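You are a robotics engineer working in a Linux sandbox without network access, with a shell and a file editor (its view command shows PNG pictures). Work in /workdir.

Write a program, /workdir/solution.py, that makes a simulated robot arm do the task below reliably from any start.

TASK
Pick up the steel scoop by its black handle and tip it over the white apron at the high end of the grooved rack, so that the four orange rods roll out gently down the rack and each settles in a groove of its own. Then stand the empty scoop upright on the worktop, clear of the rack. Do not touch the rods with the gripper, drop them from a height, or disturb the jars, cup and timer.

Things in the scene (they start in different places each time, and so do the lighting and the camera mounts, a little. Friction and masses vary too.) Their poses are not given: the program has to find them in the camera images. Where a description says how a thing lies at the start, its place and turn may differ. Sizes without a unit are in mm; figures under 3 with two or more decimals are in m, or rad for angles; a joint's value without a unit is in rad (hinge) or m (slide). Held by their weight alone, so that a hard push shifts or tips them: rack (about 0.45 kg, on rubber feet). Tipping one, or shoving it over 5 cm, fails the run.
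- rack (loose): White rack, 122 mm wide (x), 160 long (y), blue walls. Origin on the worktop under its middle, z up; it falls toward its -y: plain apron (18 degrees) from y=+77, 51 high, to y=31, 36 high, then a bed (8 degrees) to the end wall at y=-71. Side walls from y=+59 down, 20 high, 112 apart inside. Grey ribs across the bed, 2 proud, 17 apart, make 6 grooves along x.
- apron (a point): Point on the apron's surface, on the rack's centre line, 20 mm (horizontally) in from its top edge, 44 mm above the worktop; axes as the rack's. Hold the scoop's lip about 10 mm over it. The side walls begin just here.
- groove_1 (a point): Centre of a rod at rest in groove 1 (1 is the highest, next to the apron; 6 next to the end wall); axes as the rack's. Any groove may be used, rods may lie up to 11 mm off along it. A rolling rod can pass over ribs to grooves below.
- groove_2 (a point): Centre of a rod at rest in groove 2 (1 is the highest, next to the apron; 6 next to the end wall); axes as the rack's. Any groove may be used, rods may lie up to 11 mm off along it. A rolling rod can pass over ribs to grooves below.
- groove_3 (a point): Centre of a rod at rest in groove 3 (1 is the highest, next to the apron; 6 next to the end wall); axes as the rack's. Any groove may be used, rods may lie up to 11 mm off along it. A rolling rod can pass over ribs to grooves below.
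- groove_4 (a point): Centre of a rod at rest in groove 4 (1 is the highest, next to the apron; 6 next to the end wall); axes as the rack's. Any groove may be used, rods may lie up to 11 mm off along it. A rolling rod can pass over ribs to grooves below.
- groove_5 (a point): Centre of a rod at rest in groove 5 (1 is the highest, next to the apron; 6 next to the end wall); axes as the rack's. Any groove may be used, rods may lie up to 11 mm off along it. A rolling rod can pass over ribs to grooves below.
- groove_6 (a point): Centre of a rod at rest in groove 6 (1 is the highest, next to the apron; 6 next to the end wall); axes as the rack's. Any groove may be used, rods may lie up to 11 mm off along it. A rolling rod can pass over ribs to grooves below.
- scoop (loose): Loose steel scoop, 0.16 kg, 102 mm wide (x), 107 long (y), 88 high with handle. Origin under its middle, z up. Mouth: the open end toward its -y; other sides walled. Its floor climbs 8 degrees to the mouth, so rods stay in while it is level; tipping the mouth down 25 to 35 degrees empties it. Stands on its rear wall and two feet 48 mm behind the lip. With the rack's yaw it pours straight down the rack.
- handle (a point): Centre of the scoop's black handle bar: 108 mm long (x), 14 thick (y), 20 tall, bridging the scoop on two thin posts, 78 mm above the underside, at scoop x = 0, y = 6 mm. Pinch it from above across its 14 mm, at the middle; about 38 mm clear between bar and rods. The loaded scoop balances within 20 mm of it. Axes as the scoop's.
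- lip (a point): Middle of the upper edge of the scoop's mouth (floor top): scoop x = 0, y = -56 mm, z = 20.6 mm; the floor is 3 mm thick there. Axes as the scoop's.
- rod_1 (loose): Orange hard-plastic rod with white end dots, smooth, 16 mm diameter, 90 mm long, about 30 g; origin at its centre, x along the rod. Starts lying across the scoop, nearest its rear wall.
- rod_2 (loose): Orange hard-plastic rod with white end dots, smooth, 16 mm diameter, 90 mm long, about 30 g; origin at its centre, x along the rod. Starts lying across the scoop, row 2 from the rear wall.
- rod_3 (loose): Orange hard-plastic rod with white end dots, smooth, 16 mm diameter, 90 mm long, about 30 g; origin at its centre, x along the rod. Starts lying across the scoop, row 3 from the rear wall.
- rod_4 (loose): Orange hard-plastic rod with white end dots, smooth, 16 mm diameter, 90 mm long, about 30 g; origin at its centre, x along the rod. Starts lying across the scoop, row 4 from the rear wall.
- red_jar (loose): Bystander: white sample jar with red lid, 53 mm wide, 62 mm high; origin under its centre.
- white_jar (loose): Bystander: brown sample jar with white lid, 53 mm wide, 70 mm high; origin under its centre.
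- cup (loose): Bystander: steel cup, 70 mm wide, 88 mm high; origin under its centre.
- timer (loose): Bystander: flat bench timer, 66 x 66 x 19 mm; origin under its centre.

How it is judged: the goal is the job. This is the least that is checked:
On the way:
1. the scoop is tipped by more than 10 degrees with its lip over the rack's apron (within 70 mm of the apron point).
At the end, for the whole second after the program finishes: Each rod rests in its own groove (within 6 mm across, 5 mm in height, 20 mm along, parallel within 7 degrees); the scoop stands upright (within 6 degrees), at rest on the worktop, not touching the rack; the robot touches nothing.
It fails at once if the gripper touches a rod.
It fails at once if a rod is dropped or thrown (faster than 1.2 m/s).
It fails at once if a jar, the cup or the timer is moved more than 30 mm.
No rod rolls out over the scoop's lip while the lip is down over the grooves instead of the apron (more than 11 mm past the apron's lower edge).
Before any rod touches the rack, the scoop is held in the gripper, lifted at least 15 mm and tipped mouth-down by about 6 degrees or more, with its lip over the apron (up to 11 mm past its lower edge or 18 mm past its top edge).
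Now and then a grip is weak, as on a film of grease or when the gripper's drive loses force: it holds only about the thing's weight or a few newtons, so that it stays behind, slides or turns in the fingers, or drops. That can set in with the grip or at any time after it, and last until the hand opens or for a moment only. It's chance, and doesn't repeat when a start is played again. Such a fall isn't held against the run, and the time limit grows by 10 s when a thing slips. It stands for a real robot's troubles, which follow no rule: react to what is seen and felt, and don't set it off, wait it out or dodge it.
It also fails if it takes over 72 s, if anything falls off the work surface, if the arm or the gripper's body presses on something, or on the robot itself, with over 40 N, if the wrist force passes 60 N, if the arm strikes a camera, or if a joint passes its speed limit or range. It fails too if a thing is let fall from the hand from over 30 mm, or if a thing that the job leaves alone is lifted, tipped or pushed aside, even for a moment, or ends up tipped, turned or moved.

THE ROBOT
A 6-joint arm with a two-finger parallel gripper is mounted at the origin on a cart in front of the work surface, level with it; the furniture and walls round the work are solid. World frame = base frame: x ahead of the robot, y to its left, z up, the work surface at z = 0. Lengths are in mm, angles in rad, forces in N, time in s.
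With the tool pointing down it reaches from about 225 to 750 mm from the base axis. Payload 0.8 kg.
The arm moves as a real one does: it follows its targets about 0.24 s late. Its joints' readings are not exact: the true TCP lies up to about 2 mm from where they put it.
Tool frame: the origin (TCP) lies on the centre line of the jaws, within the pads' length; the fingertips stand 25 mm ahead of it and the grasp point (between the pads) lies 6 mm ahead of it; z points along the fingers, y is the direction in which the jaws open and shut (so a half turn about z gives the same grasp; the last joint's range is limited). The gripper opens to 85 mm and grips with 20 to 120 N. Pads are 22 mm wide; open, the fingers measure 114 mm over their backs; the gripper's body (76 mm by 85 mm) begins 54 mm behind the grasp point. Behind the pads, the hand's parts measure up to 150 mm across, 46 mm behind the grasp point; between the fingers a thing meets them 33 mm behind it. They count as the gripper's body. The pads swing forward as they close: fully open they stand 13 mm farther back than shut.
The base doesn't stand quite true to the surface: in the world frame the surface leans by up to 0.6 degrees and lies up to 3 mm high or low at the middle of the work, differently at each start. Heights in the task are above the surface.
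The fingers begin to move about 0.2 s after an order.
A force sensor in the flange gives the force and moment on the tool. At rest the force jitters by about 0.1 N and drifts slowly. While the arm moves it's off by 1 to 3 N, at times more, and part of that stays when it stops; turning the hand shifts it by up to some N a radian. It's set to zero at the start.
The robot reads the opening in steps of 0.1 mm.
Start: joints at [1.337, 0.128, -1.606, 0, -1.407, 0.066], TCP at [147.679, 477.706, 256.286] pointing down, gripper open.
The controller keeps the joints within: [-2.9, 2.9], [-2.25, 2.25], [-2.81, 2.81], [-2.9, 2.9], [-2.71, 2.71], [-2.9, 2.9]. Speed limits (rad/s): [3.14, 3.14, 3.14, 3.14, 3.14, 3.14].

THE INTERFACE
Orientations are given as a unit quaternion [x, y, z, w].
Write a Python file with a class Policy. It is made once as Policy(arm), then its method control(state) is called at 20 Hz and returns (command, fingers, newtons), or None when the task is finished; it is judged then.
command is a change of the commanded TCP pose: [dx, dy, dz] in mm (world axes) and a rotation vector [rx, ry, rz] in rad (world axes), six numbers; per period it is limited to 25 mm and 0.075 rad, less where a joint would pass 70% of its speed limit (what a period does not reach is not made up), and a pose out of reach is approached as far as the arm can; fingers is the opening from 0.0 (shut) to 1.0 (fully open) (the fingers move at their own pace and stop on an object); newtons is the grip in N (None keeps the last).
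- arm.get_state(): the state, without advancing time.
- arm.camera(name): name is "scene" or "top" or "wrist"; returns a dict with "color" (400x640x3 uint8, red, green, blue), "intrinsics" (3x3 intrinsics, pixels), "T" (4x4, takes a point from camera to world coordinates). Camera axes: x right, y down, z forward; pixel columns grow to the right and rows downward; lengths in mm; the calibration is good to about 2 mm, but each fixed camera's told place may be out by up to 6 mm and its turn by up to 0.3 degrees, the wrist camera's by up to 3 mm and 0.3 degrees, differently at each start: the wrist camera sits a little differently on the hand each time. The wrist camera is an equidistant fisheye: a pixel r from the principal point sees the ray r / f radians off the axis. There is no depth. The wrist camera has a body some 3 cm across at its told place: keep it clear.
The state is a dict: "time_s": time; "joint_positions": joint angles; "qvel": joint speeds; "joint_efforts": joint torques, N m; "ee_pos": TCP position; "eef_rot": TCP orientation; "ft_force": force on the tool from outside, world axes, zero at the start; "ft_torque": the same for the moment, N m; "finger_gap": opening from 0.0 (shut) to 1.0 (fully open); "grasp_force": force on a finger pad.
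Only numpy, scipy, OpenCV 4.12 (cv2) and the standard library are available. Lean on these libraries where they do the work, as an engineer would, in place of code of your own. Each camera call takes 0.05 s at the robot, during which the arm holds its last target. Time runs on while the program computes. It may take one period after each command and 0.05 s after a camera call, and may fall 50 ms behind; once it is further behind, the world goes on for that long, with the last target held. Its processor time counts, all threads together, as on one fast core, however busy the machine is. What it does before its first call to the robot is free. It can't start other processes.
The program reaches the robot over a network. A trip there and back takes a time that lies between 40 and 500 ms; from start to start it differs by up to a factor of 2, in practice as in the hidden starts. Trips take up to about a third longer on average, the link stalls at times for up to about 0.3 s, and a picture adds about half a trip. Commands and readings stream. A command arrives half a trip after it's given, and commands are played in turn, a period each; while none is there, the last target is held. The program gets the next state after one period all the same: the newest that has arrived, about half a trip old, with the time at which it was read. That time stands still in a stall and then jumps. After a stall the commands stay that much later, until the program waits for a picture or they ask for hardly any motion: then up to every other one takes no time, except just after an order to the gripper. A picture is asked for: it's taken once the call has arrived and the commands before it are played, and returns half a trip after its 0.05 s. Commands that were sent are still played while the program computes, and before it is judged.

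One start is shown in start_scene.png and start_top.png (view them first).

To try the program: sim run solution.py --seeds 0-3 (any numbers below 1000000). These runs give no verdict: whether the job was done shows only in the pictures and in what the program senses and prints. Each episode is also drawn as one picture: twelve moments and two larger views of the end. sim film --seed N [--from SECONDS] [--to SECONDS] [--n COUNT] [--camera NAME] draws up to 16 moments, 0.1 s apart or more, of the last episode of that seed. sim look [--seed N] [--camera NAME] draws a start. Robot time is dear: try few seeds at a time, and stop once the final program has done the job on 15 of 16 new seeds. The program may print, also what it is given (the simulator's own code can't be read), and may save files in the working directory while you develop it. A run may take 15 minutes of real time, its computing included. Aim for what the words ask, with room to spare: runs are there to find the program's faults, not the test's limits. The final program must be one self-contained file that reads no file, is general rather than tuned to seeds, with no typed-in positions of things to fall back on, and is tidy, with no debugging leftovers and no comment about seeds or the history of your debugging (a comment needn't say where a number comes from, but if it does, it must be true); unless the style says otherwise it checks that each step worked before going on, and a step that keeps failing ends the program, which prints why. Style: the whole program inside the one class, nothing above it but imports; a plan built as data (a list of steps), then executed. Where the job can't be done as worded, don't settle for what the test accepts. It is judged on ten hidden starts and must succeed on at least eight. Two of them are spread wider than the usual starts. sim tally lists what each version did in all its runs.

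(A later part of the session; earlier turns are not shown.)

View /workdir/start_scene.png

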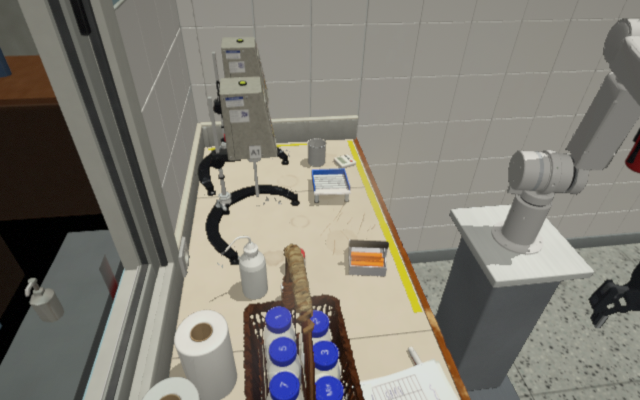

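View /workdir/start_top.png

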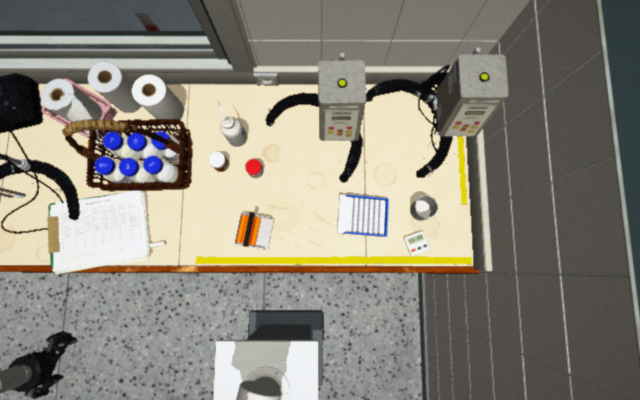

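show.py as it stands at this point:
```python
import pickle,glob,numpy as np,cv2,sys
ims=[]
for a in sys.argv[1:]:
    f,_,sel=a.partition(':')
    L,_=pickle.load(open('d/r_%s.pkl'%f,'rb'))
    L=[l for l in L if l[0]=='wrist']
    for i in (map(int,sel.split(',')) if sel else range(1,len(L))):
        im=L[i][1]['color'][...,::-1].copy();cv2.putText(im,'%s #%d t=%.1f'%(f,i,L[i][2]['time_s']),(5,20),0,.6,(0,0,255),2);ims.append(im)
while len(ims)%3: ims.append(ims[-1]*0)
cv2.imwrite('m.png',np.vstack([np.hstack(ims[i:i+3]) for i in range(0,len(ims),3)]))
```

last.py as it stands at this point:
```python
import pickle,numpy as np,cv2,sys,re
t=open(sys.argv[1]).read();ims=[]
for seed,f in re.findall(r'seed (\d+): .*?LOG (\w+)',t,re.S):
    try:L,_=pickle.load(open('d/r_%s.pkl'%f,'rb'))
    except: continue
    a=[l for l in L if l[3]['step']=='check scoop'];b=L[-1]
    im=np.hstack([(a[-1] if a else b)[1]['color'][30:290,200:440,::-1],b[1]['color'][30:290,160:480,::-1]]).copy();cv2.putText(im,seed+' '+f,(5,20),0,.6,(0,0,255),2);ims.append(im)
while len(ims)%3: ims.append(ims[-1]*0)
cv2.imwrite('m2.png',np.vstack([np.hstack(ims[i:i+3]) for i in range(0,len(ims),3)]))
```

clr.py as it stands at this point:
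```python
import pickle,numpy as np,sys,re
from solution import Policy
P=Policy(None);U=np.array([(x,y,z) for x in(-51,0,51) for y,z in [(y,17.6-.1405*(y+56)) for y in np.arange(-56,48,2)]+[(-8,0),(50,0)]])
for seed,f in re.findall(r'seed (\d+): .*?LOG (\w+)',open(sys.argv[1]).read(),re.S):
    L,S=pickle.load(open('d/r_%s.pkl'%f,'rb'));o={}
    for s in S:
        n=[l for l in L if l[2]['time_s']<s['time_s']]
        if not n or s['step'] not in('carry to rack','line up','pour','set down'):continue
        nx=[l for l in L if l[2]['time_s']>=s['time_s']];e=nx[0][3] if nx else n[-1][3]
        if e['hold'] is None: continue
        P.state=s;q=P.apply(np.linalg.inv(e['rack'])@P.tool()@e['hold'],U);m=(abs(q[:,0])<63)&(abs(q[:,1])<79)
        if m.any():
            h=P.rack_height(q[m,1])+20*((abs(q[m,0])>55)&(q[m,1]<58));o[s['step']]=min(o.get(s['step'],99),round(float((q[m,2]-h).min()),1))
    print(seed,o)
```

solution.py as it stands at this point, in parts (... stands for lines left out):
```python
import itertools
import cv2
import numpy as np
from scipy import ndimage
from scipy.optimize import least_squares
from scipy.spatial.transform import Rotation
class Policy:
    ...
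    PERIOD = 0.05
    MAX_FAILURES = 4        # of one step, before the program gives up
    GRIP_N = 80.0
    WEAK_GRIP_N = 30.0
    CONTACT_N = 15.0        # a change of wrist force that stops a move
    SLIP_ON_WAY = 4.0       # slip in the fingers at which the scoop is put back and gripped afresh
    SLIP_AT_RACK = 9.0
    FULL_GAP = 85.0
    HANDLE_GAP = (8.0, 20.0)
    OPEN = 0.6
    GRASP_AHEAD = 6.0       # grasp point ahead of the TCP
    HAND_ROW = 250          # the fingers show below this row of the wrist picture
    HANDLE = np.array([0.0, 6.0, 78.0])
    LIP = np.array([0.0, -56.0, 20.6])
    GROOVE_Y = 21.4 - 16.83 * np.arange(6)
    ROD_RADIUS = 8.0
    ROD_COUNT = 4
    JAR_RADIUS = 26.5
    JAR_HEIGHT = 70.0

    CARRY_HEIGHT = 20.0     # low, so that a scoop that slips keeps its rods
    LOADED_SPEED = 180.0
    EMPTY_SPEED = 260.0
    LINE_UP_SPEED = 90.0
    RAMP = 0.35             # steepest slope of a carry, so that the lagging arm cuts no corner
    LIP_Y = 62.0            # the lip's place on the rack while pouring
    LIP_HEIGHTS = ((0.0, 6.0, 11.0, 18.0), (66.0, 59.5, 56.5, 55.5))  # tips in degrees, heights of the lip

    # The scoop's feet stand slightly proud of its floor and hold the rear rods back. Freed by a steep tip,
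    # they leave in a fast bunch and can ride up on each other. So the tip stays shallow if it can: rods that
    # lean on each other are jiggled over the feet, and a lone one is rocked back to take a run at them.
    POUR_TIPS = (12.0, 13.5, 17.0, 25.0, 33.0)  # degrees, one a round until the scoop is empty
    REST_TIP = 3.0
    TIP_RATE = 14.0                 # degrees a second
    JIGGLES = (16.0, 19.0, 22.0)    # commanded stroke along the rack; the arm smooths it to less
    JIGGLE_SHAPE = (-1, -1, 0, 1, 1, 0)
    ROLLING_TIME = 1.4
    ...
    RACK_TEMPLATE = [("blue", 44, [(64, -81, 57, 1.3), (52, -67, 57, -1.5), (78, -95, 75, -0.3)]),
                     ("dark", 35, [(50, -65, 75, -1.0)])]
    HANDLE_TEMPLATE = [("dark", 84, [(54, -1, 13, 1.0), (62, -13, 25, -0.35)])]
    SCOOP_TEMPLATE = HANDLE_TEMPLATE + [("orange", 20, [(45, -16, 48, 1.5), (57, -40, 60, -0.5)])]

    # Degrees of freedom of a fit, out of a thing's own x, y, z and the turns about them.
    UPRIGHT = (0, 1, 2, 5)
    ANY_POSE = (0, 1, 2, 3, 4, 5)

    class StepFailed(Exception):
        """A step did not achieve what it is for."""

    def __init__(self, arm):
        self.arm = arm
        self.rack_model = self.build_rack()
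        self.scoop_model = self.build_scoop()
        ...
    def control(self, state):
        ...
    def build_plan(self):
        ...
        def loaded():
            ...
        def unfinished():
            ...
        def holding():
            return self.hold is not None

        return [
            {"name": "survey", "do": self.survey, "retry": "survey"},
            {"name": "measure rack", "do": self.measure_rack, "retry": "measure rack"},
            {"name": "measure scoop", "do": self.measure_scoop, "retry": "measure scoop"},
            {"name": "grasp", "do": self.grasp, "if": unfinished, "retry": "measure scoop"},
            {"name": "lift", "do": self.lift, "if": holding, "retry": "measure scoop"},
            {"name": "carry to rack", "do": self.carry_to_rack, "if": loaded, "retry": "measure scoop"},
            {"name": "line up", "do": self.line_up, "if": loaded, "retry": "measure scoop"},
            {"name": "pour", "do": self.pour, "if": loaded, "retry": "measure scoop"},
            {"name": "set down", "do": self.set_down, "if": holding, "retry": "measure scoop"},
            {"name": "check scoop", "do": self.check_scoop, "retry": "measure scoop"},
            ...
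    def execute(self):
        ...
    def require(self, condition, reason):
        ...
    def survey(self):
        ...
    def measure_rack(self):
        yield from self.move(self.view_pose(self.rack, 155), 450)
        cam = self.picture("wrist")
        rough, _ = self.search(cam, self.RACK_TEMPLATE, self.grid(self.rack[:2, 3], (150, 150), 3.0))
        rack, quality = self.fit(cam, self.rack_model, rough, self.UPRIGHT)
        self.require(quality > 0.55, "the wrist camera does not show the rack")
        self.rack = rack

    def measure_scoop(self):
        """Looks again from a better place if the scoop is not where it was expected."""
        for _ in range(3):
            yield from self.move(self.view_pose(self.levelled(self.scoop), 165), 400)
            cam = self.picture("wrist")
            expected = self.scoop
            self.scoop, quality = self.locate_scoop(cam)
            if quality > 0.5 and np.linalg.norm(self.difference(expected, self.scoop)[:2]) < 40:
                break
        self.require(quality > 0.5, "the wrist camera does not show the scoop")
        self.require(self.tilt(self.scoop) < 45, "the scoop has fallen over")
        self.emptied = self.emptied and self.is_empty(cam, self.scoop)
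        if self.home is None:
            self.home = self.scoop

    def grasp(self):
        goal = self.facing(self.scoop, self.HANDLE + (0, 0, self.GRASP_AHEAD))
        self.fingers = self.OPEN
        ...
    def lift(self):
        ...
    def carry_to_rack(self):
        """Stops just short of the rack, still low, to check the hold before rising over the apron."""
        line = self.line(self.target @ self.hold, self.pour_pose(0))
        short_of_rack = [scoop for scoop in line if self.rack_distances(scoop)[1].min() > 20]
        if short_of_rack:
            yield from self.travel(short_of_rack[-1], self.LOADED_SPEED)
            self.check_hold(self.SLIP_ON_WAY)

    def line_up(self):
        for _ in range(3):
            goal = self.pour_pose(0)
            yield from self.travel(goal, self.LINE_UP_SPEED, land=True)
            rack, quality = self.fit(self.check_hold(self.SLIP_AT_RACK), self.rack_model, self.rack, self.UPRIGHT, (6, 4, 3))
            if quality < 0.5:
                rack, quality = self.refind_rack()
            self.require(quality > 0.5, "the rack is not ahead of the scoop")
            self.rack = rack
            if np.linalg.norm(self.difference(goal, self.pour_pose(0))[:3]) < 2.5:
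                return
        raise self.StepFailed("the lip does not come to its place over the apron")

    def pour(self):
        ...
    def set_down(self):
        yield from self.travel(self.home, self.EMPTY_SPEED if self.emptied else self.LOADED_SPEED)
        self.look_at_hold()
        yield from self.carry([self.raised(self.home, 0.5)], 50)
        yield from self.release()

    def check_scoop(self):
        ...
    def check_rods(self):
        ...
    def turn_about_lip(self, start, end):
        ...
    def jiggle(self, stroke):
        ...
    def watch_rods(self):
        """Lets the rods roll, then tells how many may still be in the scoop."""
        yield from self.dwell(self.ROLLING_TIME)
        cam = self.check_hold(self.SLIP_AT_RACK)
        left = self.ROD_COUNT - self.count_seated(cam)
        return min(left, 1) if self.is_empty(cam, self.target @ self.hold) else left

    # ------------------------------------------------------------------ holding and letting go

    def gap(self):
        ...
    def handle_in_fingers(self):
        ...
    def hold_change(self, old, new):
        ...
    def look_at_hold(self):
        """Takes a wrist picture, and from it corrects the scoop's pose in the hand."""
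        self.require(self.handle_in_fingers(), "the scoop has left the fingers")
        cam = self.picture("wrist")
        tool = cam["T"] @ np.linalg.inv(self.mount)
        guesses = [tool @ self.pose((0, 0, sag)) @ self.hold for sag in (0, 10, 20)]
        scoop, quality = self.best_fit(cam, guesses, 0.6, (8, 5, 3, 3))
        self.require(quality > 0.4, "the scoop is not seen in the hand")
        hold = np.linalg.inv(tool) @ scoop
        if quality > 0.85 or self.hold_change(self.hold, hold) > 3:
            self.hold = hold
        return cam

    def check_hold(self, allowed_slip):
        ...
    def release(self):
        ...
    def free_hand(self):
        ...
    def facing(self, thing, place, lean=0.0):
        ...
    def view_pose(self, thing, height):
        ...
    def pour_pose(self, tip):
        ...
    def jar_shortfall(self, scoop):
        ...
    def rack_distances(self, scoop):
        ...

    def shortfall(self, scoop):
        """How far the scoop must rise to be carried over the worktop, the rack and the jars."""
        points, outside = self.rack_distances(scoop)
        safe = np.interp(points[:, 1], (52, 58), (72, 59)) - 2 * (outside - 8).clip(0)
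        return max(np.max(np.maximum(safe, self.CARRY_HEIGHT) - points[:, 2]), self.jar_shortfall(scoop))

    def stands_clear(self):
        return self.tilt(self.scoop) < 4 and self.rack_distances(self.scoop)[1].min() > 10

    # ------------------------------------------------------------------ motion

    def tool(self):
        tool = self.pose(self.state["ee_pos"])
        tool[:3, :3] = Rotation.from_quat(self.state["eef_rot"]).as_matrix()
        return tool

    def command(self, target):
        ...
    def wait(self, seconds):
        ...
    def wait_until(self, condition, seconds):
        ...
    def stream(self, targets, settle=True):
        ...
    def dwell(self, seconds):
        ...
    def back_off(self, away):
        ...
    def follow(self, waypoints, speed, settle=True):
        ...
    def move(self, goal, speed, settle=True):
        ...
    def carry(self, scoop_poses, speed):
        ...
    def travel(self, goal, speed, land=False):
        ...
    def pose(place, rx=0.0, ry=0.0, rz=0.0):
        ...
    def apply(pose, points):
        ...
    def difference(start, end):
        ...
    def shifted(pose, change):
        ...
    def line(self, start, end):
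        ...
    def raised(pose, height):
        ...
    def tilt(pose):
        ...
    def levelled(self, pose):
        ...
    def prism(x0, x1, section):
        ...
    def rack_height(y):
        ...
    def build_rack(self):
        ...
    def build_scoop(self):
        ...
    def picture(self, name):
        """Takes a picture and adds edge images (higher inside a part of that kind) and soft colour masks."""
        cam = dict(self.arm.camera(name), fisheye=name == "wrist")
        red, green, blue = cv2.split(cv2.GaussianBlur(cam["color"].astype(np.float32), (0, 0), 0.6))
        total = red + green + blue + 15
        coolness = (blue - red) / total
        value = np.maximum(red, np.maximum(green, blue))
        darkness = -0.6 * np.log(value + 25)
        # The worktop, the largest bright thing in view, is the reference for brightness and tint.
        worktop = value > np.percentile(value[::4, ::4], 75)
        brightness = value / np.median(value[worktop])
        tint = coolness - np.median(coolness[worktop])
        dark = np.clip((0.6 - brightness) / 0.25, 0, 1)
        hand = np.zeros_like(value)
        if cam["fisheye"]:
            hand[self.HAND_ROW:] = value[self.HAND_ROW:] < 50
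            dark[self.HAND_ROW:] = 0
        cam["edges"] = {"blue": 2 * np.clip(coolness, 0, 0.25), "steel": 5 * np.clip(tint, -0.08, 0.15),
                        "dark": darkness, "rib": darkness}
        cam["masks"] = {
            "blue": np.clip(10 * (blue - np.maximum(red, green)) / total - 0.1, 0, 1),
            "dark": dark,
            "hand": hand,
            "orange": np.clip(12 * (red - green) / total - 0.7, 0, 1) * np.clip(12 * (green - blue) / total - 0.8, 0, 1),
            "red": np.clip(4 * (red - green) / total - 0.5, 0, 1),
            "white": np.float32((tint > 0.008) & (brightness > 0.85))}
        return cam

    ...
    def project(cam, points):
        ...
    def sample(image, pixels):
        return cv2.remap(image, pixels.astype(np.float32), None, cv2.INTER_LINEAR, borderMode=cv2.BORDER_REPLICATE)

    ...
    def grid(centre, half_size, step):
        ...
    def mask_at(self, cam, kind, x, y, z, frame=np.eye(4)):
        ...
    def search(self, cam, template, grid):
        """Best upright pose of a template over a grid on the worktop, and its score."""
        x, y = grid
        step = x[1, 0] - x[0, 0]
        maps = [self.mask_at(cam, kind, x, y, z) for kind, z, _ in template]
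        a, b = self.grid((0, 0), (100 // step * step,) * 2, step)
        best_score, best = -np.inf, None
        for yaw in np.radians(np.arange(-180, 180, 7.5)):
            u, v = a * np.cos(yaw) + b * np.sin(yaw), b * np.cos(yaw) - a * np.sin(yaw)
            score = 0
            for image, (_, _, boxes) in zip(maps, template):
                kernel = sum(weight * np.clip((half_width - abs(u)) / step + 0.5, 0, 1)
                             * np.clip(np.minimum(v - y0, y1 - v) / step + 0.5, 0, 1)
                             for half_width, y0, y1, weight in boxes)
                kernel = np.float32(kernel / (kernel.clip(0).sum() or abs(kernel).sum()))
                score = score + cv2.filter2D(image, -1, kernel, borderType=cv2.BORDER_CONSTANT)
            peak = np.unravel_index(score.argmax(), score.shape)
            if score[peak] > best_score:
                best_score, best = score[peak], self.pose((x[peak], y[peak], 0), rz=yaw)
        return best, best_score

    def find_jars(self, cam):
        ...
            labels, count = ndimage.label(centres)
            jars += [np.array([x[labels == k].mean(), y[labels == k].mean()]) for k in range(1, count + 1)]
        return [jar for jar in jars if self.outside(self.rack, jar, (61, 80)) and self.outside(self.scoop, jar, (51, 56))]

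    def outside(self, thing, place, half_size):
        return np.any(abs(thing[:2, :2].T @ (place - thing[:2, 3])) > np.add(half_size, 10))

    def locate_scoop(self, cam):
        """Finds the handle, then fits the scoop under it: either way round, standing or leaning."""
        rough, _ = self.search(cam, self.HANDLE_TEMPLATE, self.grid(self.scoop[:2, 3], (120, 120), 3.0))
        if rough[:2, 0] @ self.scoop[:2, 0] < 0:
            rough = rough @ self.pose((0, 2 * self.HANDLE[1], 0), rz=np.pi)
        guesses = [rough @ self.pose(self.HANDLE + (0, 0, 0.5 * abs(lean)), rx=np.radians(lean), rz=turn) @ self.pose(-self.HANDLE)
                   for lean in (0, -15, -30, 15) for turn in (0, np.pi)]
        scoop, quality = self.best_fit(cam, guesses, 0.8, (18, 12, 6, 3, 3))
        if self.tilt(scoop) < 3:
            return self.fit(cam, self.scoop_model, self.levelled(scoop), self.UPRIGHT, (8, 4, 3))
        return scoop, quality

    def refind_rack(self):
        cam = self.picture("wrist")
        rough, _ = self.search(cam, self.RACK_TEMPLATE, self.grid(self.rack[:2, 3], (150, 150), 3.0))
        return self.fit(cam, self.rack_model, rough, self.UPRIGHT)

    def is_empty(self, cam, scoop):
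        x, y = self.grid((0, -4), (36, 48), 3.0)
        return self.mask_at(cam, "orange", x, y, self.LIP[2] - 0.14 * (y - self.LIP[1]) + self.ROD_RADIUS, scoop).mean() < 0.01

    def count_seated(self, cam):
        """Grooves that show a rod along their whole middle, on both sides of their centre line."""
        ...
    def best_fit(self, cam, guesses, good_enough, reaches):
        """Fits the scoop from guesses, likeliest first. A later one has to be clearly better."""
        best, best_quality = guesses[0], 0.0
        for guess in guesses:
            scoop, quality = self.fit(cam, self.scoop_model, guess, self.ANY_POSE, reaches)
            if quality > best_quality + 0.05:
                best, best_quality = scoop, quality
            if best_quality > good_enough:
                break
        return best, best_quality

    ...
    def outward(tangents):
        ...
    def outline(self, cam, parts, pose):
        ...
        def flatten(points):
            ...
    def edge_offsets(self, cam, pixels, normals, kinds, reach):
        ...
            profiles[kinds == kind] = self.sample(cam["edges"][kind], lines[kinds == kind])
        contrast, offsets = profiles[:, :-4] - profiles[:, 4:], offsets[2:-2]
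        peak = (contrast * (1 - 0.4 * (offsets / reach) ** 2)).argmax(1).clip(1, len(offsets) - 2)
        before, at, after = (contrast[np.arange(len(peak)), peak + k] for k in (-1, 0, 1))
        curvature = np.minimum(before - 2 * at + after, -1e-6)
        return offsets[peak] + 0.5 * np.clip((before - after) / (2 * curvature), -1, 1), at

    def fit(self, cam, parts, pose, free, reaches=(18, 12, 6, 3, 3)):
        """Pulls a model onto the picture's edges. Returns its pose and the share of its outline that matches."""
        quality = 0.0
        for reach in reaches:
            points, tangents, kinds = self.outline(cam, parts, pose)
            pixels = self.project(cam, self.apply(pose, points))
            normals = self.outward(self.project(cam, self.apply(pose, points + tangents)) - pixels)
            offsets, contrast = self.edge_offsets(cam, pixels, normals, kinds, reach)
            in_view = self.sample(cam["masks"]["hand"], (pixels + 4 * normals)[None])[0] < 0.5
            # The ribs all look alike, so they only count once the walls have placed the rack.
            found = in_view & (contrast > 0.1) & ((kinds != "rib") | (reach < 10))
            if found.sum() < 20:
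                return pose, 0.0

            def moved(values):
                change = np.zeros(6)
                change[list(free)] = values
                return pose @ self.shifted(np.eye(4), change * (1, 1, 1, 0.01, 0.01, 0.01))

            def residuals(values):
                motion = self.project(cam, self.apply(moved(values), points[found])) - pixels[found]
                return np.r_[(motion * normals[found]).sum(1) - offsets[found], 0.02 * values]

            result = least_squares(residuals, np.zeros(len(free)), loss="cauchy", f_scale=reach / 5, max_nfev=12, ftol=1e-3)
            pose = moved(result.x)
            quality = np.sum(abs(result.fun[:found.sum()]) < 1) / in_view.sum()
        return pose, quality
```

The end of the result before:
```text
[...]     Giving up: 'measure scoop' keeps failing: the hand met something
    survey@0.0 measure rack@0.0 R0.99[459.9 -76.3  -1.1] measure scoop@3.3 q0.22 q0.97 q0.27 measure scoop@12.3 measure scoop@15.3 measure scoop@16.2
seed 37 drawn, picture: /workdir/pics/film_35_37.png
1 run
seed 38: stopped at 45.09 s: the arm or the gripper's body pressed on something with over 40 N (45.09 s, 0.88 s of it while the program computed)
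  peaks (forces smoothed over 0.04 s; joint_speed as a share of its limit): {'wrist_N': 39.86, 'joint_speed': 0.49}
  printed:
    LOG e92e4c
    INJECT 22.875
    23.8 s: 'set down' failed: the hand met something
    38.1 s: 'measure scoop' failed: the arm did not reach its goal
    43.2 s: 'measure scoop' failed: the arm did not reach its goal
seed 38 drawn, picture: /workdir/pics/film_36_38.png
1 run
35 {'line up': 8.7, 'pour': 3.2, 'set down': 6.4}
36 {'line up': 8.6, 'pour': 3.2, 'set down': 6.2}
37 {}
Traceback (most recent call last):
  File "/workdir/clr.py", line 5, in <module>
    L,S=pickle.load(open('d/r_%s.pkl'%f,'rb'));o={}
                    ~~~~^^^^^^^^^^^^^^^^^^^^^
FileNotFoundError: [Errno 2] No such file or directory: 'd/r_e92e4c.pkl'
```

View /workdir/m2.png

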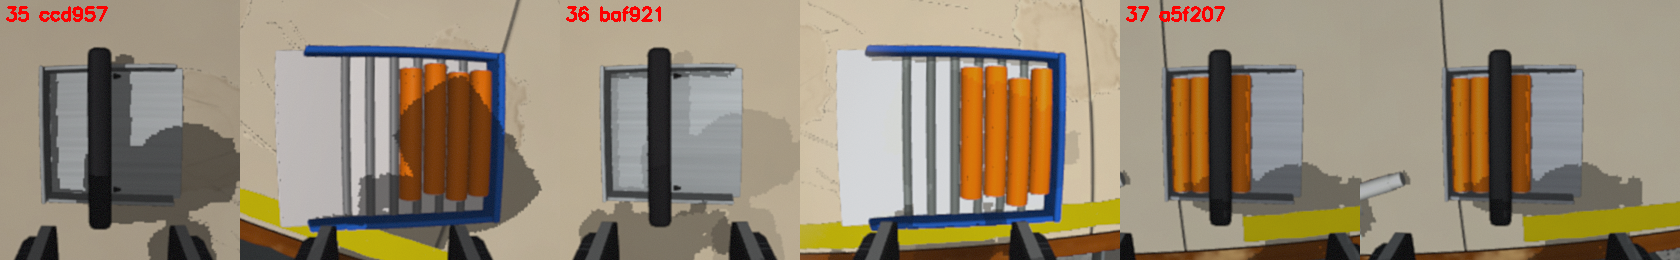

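```bash
cd /workdir; python3 show.py a5f207; cat > t4.py <<'E'
import pickle,numpy as np,cv2,sys
from solution import Policy
np.set_printoptions(precision=1,suppress=True)
class A:
    def camera(s,n): return s.c
a=A();P=Policy(a)
L,_=pickle.load(open('d/r_a5f207.pkl','rb'));ims=[]
for n,c,st,e in L:
    if e['step']=='measure scoop':
        a.c=c;cam=P.picture('wrist');P.scoop=e['scoop'];P.rack=e['rack'];g=P.grid(P.scoop[:2,3],(120,120),3.)
        r,sc=P.search(cam,P.HANDLE_TEMPLATE,g);print(P.scoop[:3,3],r[:3,3],sc);ims.append(cv2.resize(P.mask_at(cam,'dark',*g,84),(400,400))*255)
cv2.imwrite('m2.png',np.hstack(ims))
E
python3 t4.py; sim film --seed 38 --from 22.6 --to 31 --n 16 --camera wrist; cp $(ls -t pics/part* | head -1) m3.png
```

View /workdir/m.png

View /workdir/m2.png

View /workdir/m3.png

```text
[485. 240.   0.] [593. 309.   0.] 0.8702651
[564.  328.5  20.7] [495.  241.5   0. ] 0.7385328
[482.4 237.9  -7.5] [590.4 306.9   0. ] 0.8141836
picture: /workdir/pics/part_4_38.png
[ WARN:0@1.720] global loadsave.cpp:1063 imwrite_ Unsupported depth image for selected encoder is fallbacked to CV_8U.
```

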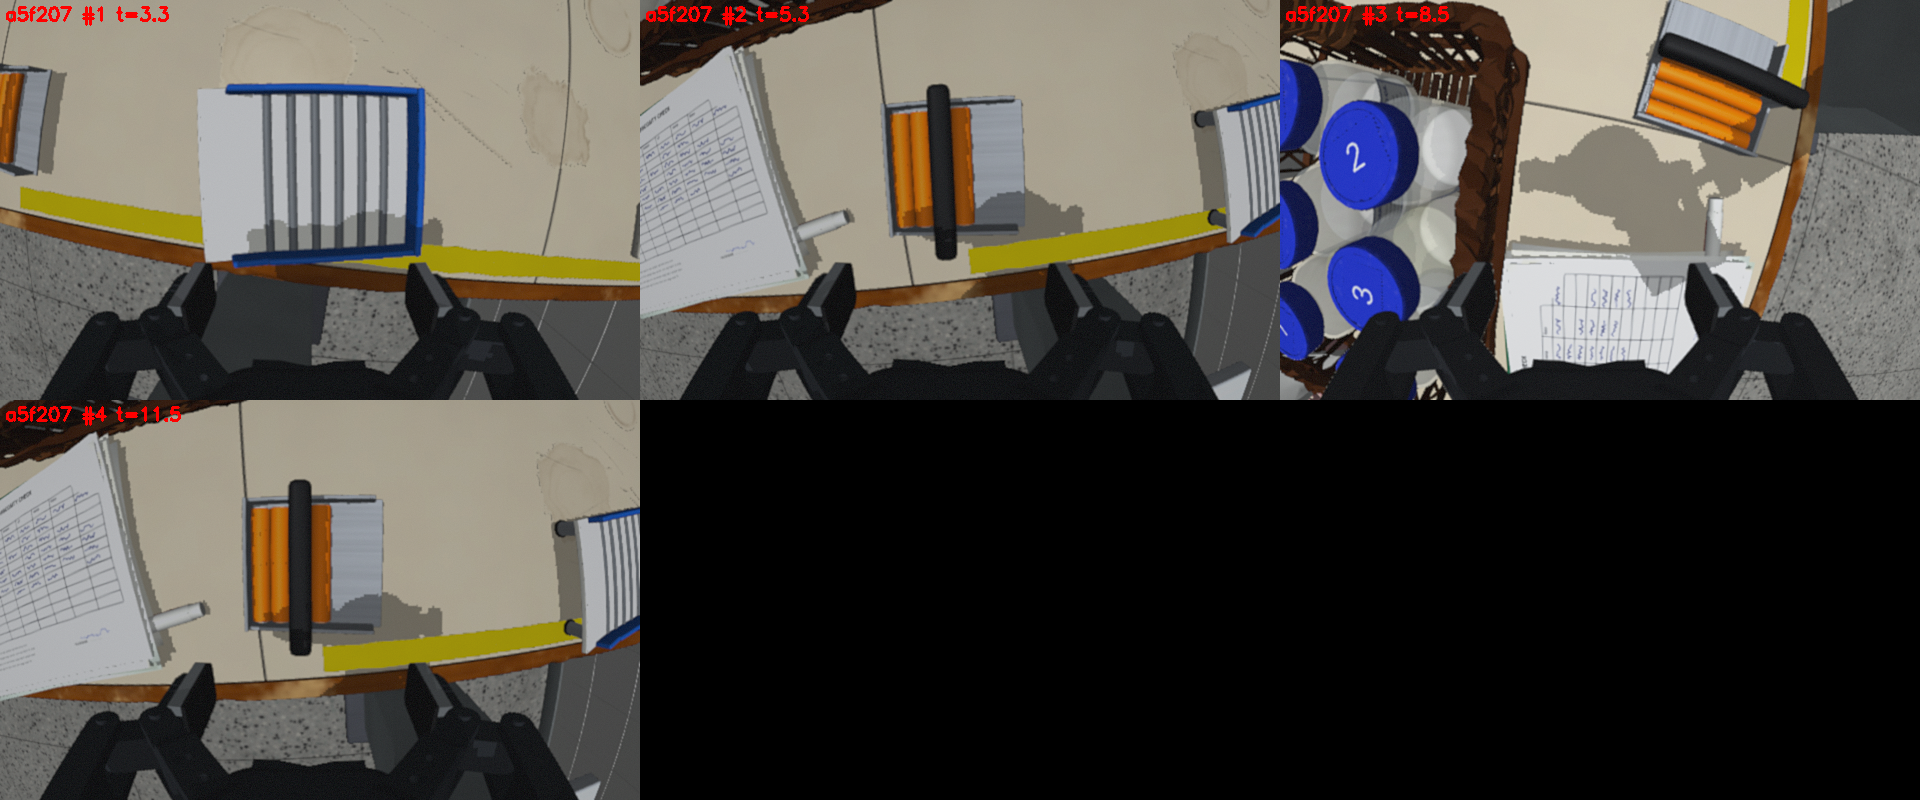

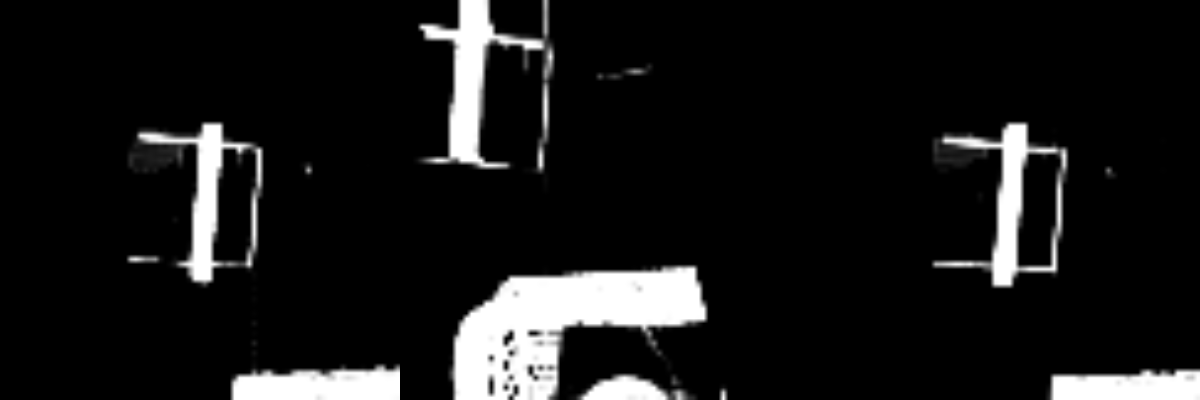

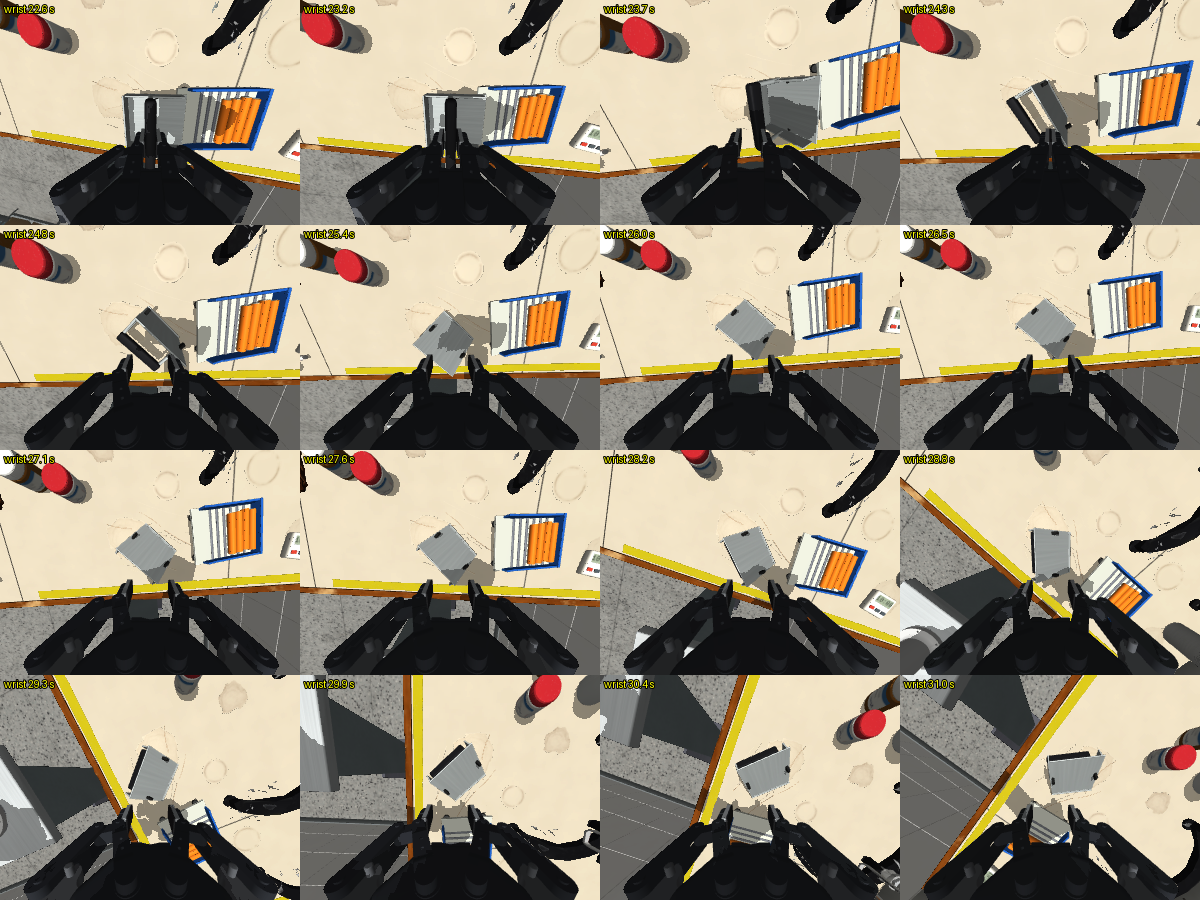

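```bash
cd /workdir; python3 - <<'E'
s=open('solution.py').read()
def rep(a,b):
    global s
    assert s.count(a)==1,a
    s=s.replace(a,b)
def between(a,b,c):
    global s
    i=s.index(a);j=s.index(b,i);s=s[:i]+c+s[j:]
between("    def measure_scoop","        self.require(self.tilt(self.scoop) < 45",'''    def measure_scoop(self):
        """Looks again from higher up if the scoop is not found, and from nearer if it has moved far."""
        for height in (165, 205, 165):
            yield from self.move(self.view_pose(self.levelled(self.scoop), height), 400)
            cam = self.picture("wrist")
            scoop, quality = self.locate_scoop(cam)
            if quality > self.GOOD_FIT:
                distance = np.linalg.norm(scoop[:2, 3] - self.scoop[:2, 3])
                self.scoop = scoop
                if distance < 40:
                    break
        self.require(quality > self.GOOD_FIT, "the wrist camera does not show the scoop")
''')
between("    def locate_scoop","    def is_empty",'''    def scoop_guesses(self, cam):
        """Where the scoop was expected; then under the handle as found, either way round, standing or leaning."""
        yield self.levelled(self.scoop)
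        rough, _ = self.search(cam, self.HANDLE_TEMPLATE, self.grid(self.scoop[:2, 3], (150, 150), 3.0))
        for lean, turn in itertools.product((0, -15, -30, 15), (0, np.pi)):
            handle = self.pose(self.HANDLE + (0, 0, 0.5 * abs(lean)), rx=np.radians(lean), rz=turn)
            yield rough @ handle @ self.pose(-self.HANDLE)

    def locate_scoop(self, cam):
        scoop, quality = self.best_fit(cam, self.scoop_guesses(cam), 0.8, (18, 12, 6, 3, 3))
        if self.tilt(scoop) < 3:
            return self.fit(cam, self.scoop_model, self.levelled(scoop), self.UPRIGHT, (8, 4, 3))
        return scoop, quality

    def locate_rack(self, cam):
        rough, _ = self.search(cam, self.RACK_TEMPLATE, self.grid(self.rack[:2, 3], (150, 150), 3.0))
        return self.fit(cam, self.rack_model, rough, self.UPRIGHT, (18, 12, 6, 3, 3))

''')
between("        cam = self.picture(\"wrist\")\n        rough, _ = self.search(cam, self.RACK_TEMPLATE","        self.rack = rack\n",'''        rack, quality = self.locate_rack(self.picture("wrist"))
        self.require(quality > self.GOOD_FIT, "the wrist camera does not show the rack")
''')
between("            rack, quality = self.fit(self.check_hold","            self.rack = rack\n",'''            cam = self.check_hold(self.SLIP_AT_RACK)
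            rack, quality = self.fit(cam, self.rack_model, self.rack, self.UPRIGHT, (6, 4, 3))
            if quality < 0.8:
                rack, quality = max((rack, quality), self.locate_rack(cam), key=lambda fit: fit[1])
            self.require(quality > self.GOOD_FIT, "the rack is not ahead of the scoop")
''')
rep("free, reaches=(18, 12, 6, 3, 3)):","free, reaches):")
rep("best, best_quality = guesses[0], 0.0","best, best_quality = None, -1.0")
rep("dark = np.clip((0.6 - brightness) / 0.25, 0, 1)","dark = np.clip((0.6 - brightness) / 0.25, 0, 1) * (coolness > -0.25)")
rep("cv2.BORDER_CONSTANT","cv2.BORDER_REPLICATE")
rep("    ANY_POSE = (0, 1, 2, 3, 4, 5)\n","    ANY_POSE = (0, 1, 2, 3, 4, 5)\n    GOOD_FIT = 0.5          # share of a model's outline that must lie on edges\n")
rep("self.require(quality > 0.4, \"the scoop is not seen","self.require(quality > 0.8 * self.GOOD_FIT, \"the scoop is not seen")
rep("    LOADED_SPEED = 180.0\n    EMPTY_SPEED = 260.0\n    LINE_UP_SPEED = 90.0\n","    CARRY_SPEED = 190.0\n    NEAR_RACK_SPEED = 80.0\n")
rep("self.LINE_UP_SPEED","self.NEAR_RACK_SPEED")
between("        line = self.line(self.target @ self.hold, self.pour_pose(0))","    def line_up",'''        clear = self.clear_of_rack(self.pour_pose(0))
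        if clear:
            yield from self.travel(clear[-1], self.CARRY_SPEED)
            self.check_hold(self.SLIP_ON_WAY)

''')
rep("        yield from self.travel(self.home, self.EMPTY_SPEED if self.emptied else self.LOADED_SPEED)\n",'''        clear = self.clear_of_rack(self.home)
        if clear and not self.is_clear(self.target @ self.hold, 20):
            yield from self.travel(clear[0], self.NEAR_RACK_SPEED)
        yield from self.travel(self.home, self.CARRY_SPEED)
''')
between("    def stands_clear","    # ------------------------------------------------------------------ motion",'''    def is_clear(self, scoop, margin):
        return self.rack_distances(scoop)[1].min() > margin

    def clear_of_rack(self, goal):
        """Those poses on the held scoop's way to a goal that are not close to the rack."""
        return [scoop for scoop in self.line(self.target @ self.hold, goal) if self.is_clear(scoop, 20)]

    def stands_clear(self):
        return self.tilt(self.scoop) < 4 and self.is_clear(self.scoop, 8)

''')
open('solution.py','w').write(s)
E
cat > inj.py <<'E'

_B2=Policy
class Policy(_B2):
    _n=None
    def inject(s,r):
        if s._n is None and s._step==STEP and s.state['time_s']>s._t0+DELAY: s._n=1; print('INJECT',s.state['time_s'])
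        if s._n==1:
            if r[1]>0: s._n=2
            else: return r[0],0.25,20
        return r
    def gap(s):
        g=super().gap(); return 0. if s._n==1 and g>16 else g
E
cat > t5.py <<'E'
import pickle,glob,numpy as np,cv2,sys
from solution import Policy
np.set_printoptions(precision=1,suppress=True)
class A:
    def camera(s,n): return s.c
a=A();P=Policy(a);bad=0;n_=0;Q=[]
for f in glob.glob('d/r_??????.pkl'):
  L,_=pickle.load(open(f,'rb'))
  for n,c,st,e in L:
    if e['step'] in('measure scoop','check scoop'):
        a.c=c;cam=P.picture('wrist');P.scoop=e['scoop'];P.rack=e['rack']
        s,q=P.locate_scoop(cam);P.scoop=P.shifted(s,np.array([40,-40,0,0,0,1.]));s2,q2=P.locate_scoop(cam);n_+=1
        if min(q,q2)<.85 or np.linalg.norm(s[:3,3]-s2[:3,3])>1.5: print(f,e['step'],q,q2,s[:3,3],s2[:3,3])
print(n_)
E
python3 t5.py
inj(){ (cat solution.py devtail.py inj.py; echo "STEP='$2';DELAY=$3") > dev$1.py; sim run dev$1.py --seeds $1 > o$1.txt; }
inj 37 pour 4.0; inj 38 'set down' 0.0; inj 39 pour 0.0; cat o3[7-9].txt > o.txt; cat o.txt; python3 last.py o.txt; python3 clr.py o.txt
```

View /workdir/m2.png

```text
73
seed 37: ran (39.36 s, 0.7 s of it while the program computed)
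  peaks (forces smoothed over 0.04 s; joint_speed as a share of its limit): {'wrist_N': 6.68, 'joint_speed': 0.43}
  printed:
    LOG 1050d1
    INJECT 16.7083
    17.1 s: 'pour' failed: the scoop has left the fingers
    Done: each rod lies in its own groove and the scoop stands clear of the rack.
    survey@0.0 measure rack@0.0 R0.99[459.9 -76.3  -1.1] measure scoop@3.3 q1.00 grasp@5.4 q0.97 lift@8.0 q0.95 slip0.1 carry to rack@9.1 q0.95 slip0.1 line up@11.0 q0.88 slip0.3 R0.99[460.1 -75.2  -0.3] pour@12.7 q0.92 slip0.7 SEATED3 q0.91 slip0.7 measure scoop@18.4 q0.74 grasp@19.4 q0.70 lift@22.8 q0.69 slip0.0 carry to rack@23.9 line up@23.9 q0.86 slip1.7 R0.75[460.  -75.2  -0.4] R0.75[460.  -75.2  -0.4] pour@25.5 q0.90 slip1.7 SEATED4 q0.90 slip1.7 set down@29.0 q0.96 slip1.7 check scoop@34.7 q1.00 check rods@35.7 R0.67[459.9 -76.4  -1. ] SEATED4
seed 37 drawn, picture: /workdir/pics/film_37_37.png
1 run
seed 38: ran (39.38 s, 0.57 s of it while the program computed)
  peaks (forces smoothed over 0.04 s; joint_speed as a share of its limit): {'wrist_N': 4.7, 'joint_speed': 0.53}
  printed:
    LOG dc3e12
    INJECT 22.8667
    23.2 s: 'set down' failed: the scoop has left the fingers
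    Done: each rod lies in its own groove and the scoop stands clear of the rack.
    survey@0.0 measure rack@0.0 R0.93[ 532.2 -273.7    3.4] measure scoop@3.9 q0.97 grasp@5.9 q0.87 lift@8.4 q0.87 slip0.1 carry to rack@9.5 q0.95 slip0.1 line up@11.3 q0.72 slip0.1 R0.94[ 532.5 -272.8    4.1] pour@13.2 q0.72 slip0.1 SEATED1 q0.75 slip0.1 SEATED3 q0.73 slip0.1 q0.77 slip0.1 SEATED4 q0.75 slip0.1 set down@22.6 measure scoop@24.5 q0.70 grasp@25.5 q0.68 lift@28.6 q0.73 slip0.0 set down@29.7 q0.95 slip1.0 check scoop@34.8 q0.99 check rods@35.7 R0.63[ 532.2 -273.7    3.4] SEATED4
seed 38 drawn, picture: /workdir/pics/film_38_38.png
1 run
seed 39: ran (43.77 s, 0.59 s of it while the program computed)
  peaks (forces smoothed over 0.04 s; joint_speed as a share of its limit): {'wrist_N': 9.33, 'joint_speed': 0.37}
  printed:
    LOG fc3ec7
    INJECT 13.525
    14.1 s: 'pour' failed: the scoop has left the fingers
    Done: each rod lies in its own groove and the scoop stands clear of the rack.
    survey@0.0 measure rack@0.0 R0.98[ 465.9 -148.5    1.8] measure scoop@3.8 q1.00 grasp@5.8 q0.95 lift@8.6 q0.97 slip0.1 carry to rack@9.6 q0.96 slip0.2 line up@11.6 q0.74 slip0.2 R0.94[ 466.3 -149.1    0.7] pour@13.3 measure scoop@15.5 q0.71 grasp@16.6 q0.69 lift@19.8 q0.69 slip0.0 carry to rack@20.8 line up@20.8 q0.74 slip0.0 R0.94[ 466.2 -149.4    0.7] pour@22.2 q0.77 slip0.0 SEATED1 q0.76 slip0.0 SEATED2 q0.76 slip0.0 SEATED3 q0.76 slip0.0 q0.77 slip0.0 SEATED4 q0.76 slip0.0 set down@33.8 q0.95 slip2.6 check scoop@39.2 q1.00 check rods@40.1 R0.66[ 465.8 -149.     2. ] SEATED4
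seed 39 drawn, picture: /workdir/pics/film_39_39.png
1 run
37 {'line up': 8.8, 'pour': 3.3, 'set down': 6.4}
38 {'line up': 8.9, 'pour': 3.2, 'set down': 20.7}
39 {'line up': 9.0, 'pour': 3.6, 'set down': 6.7}
```

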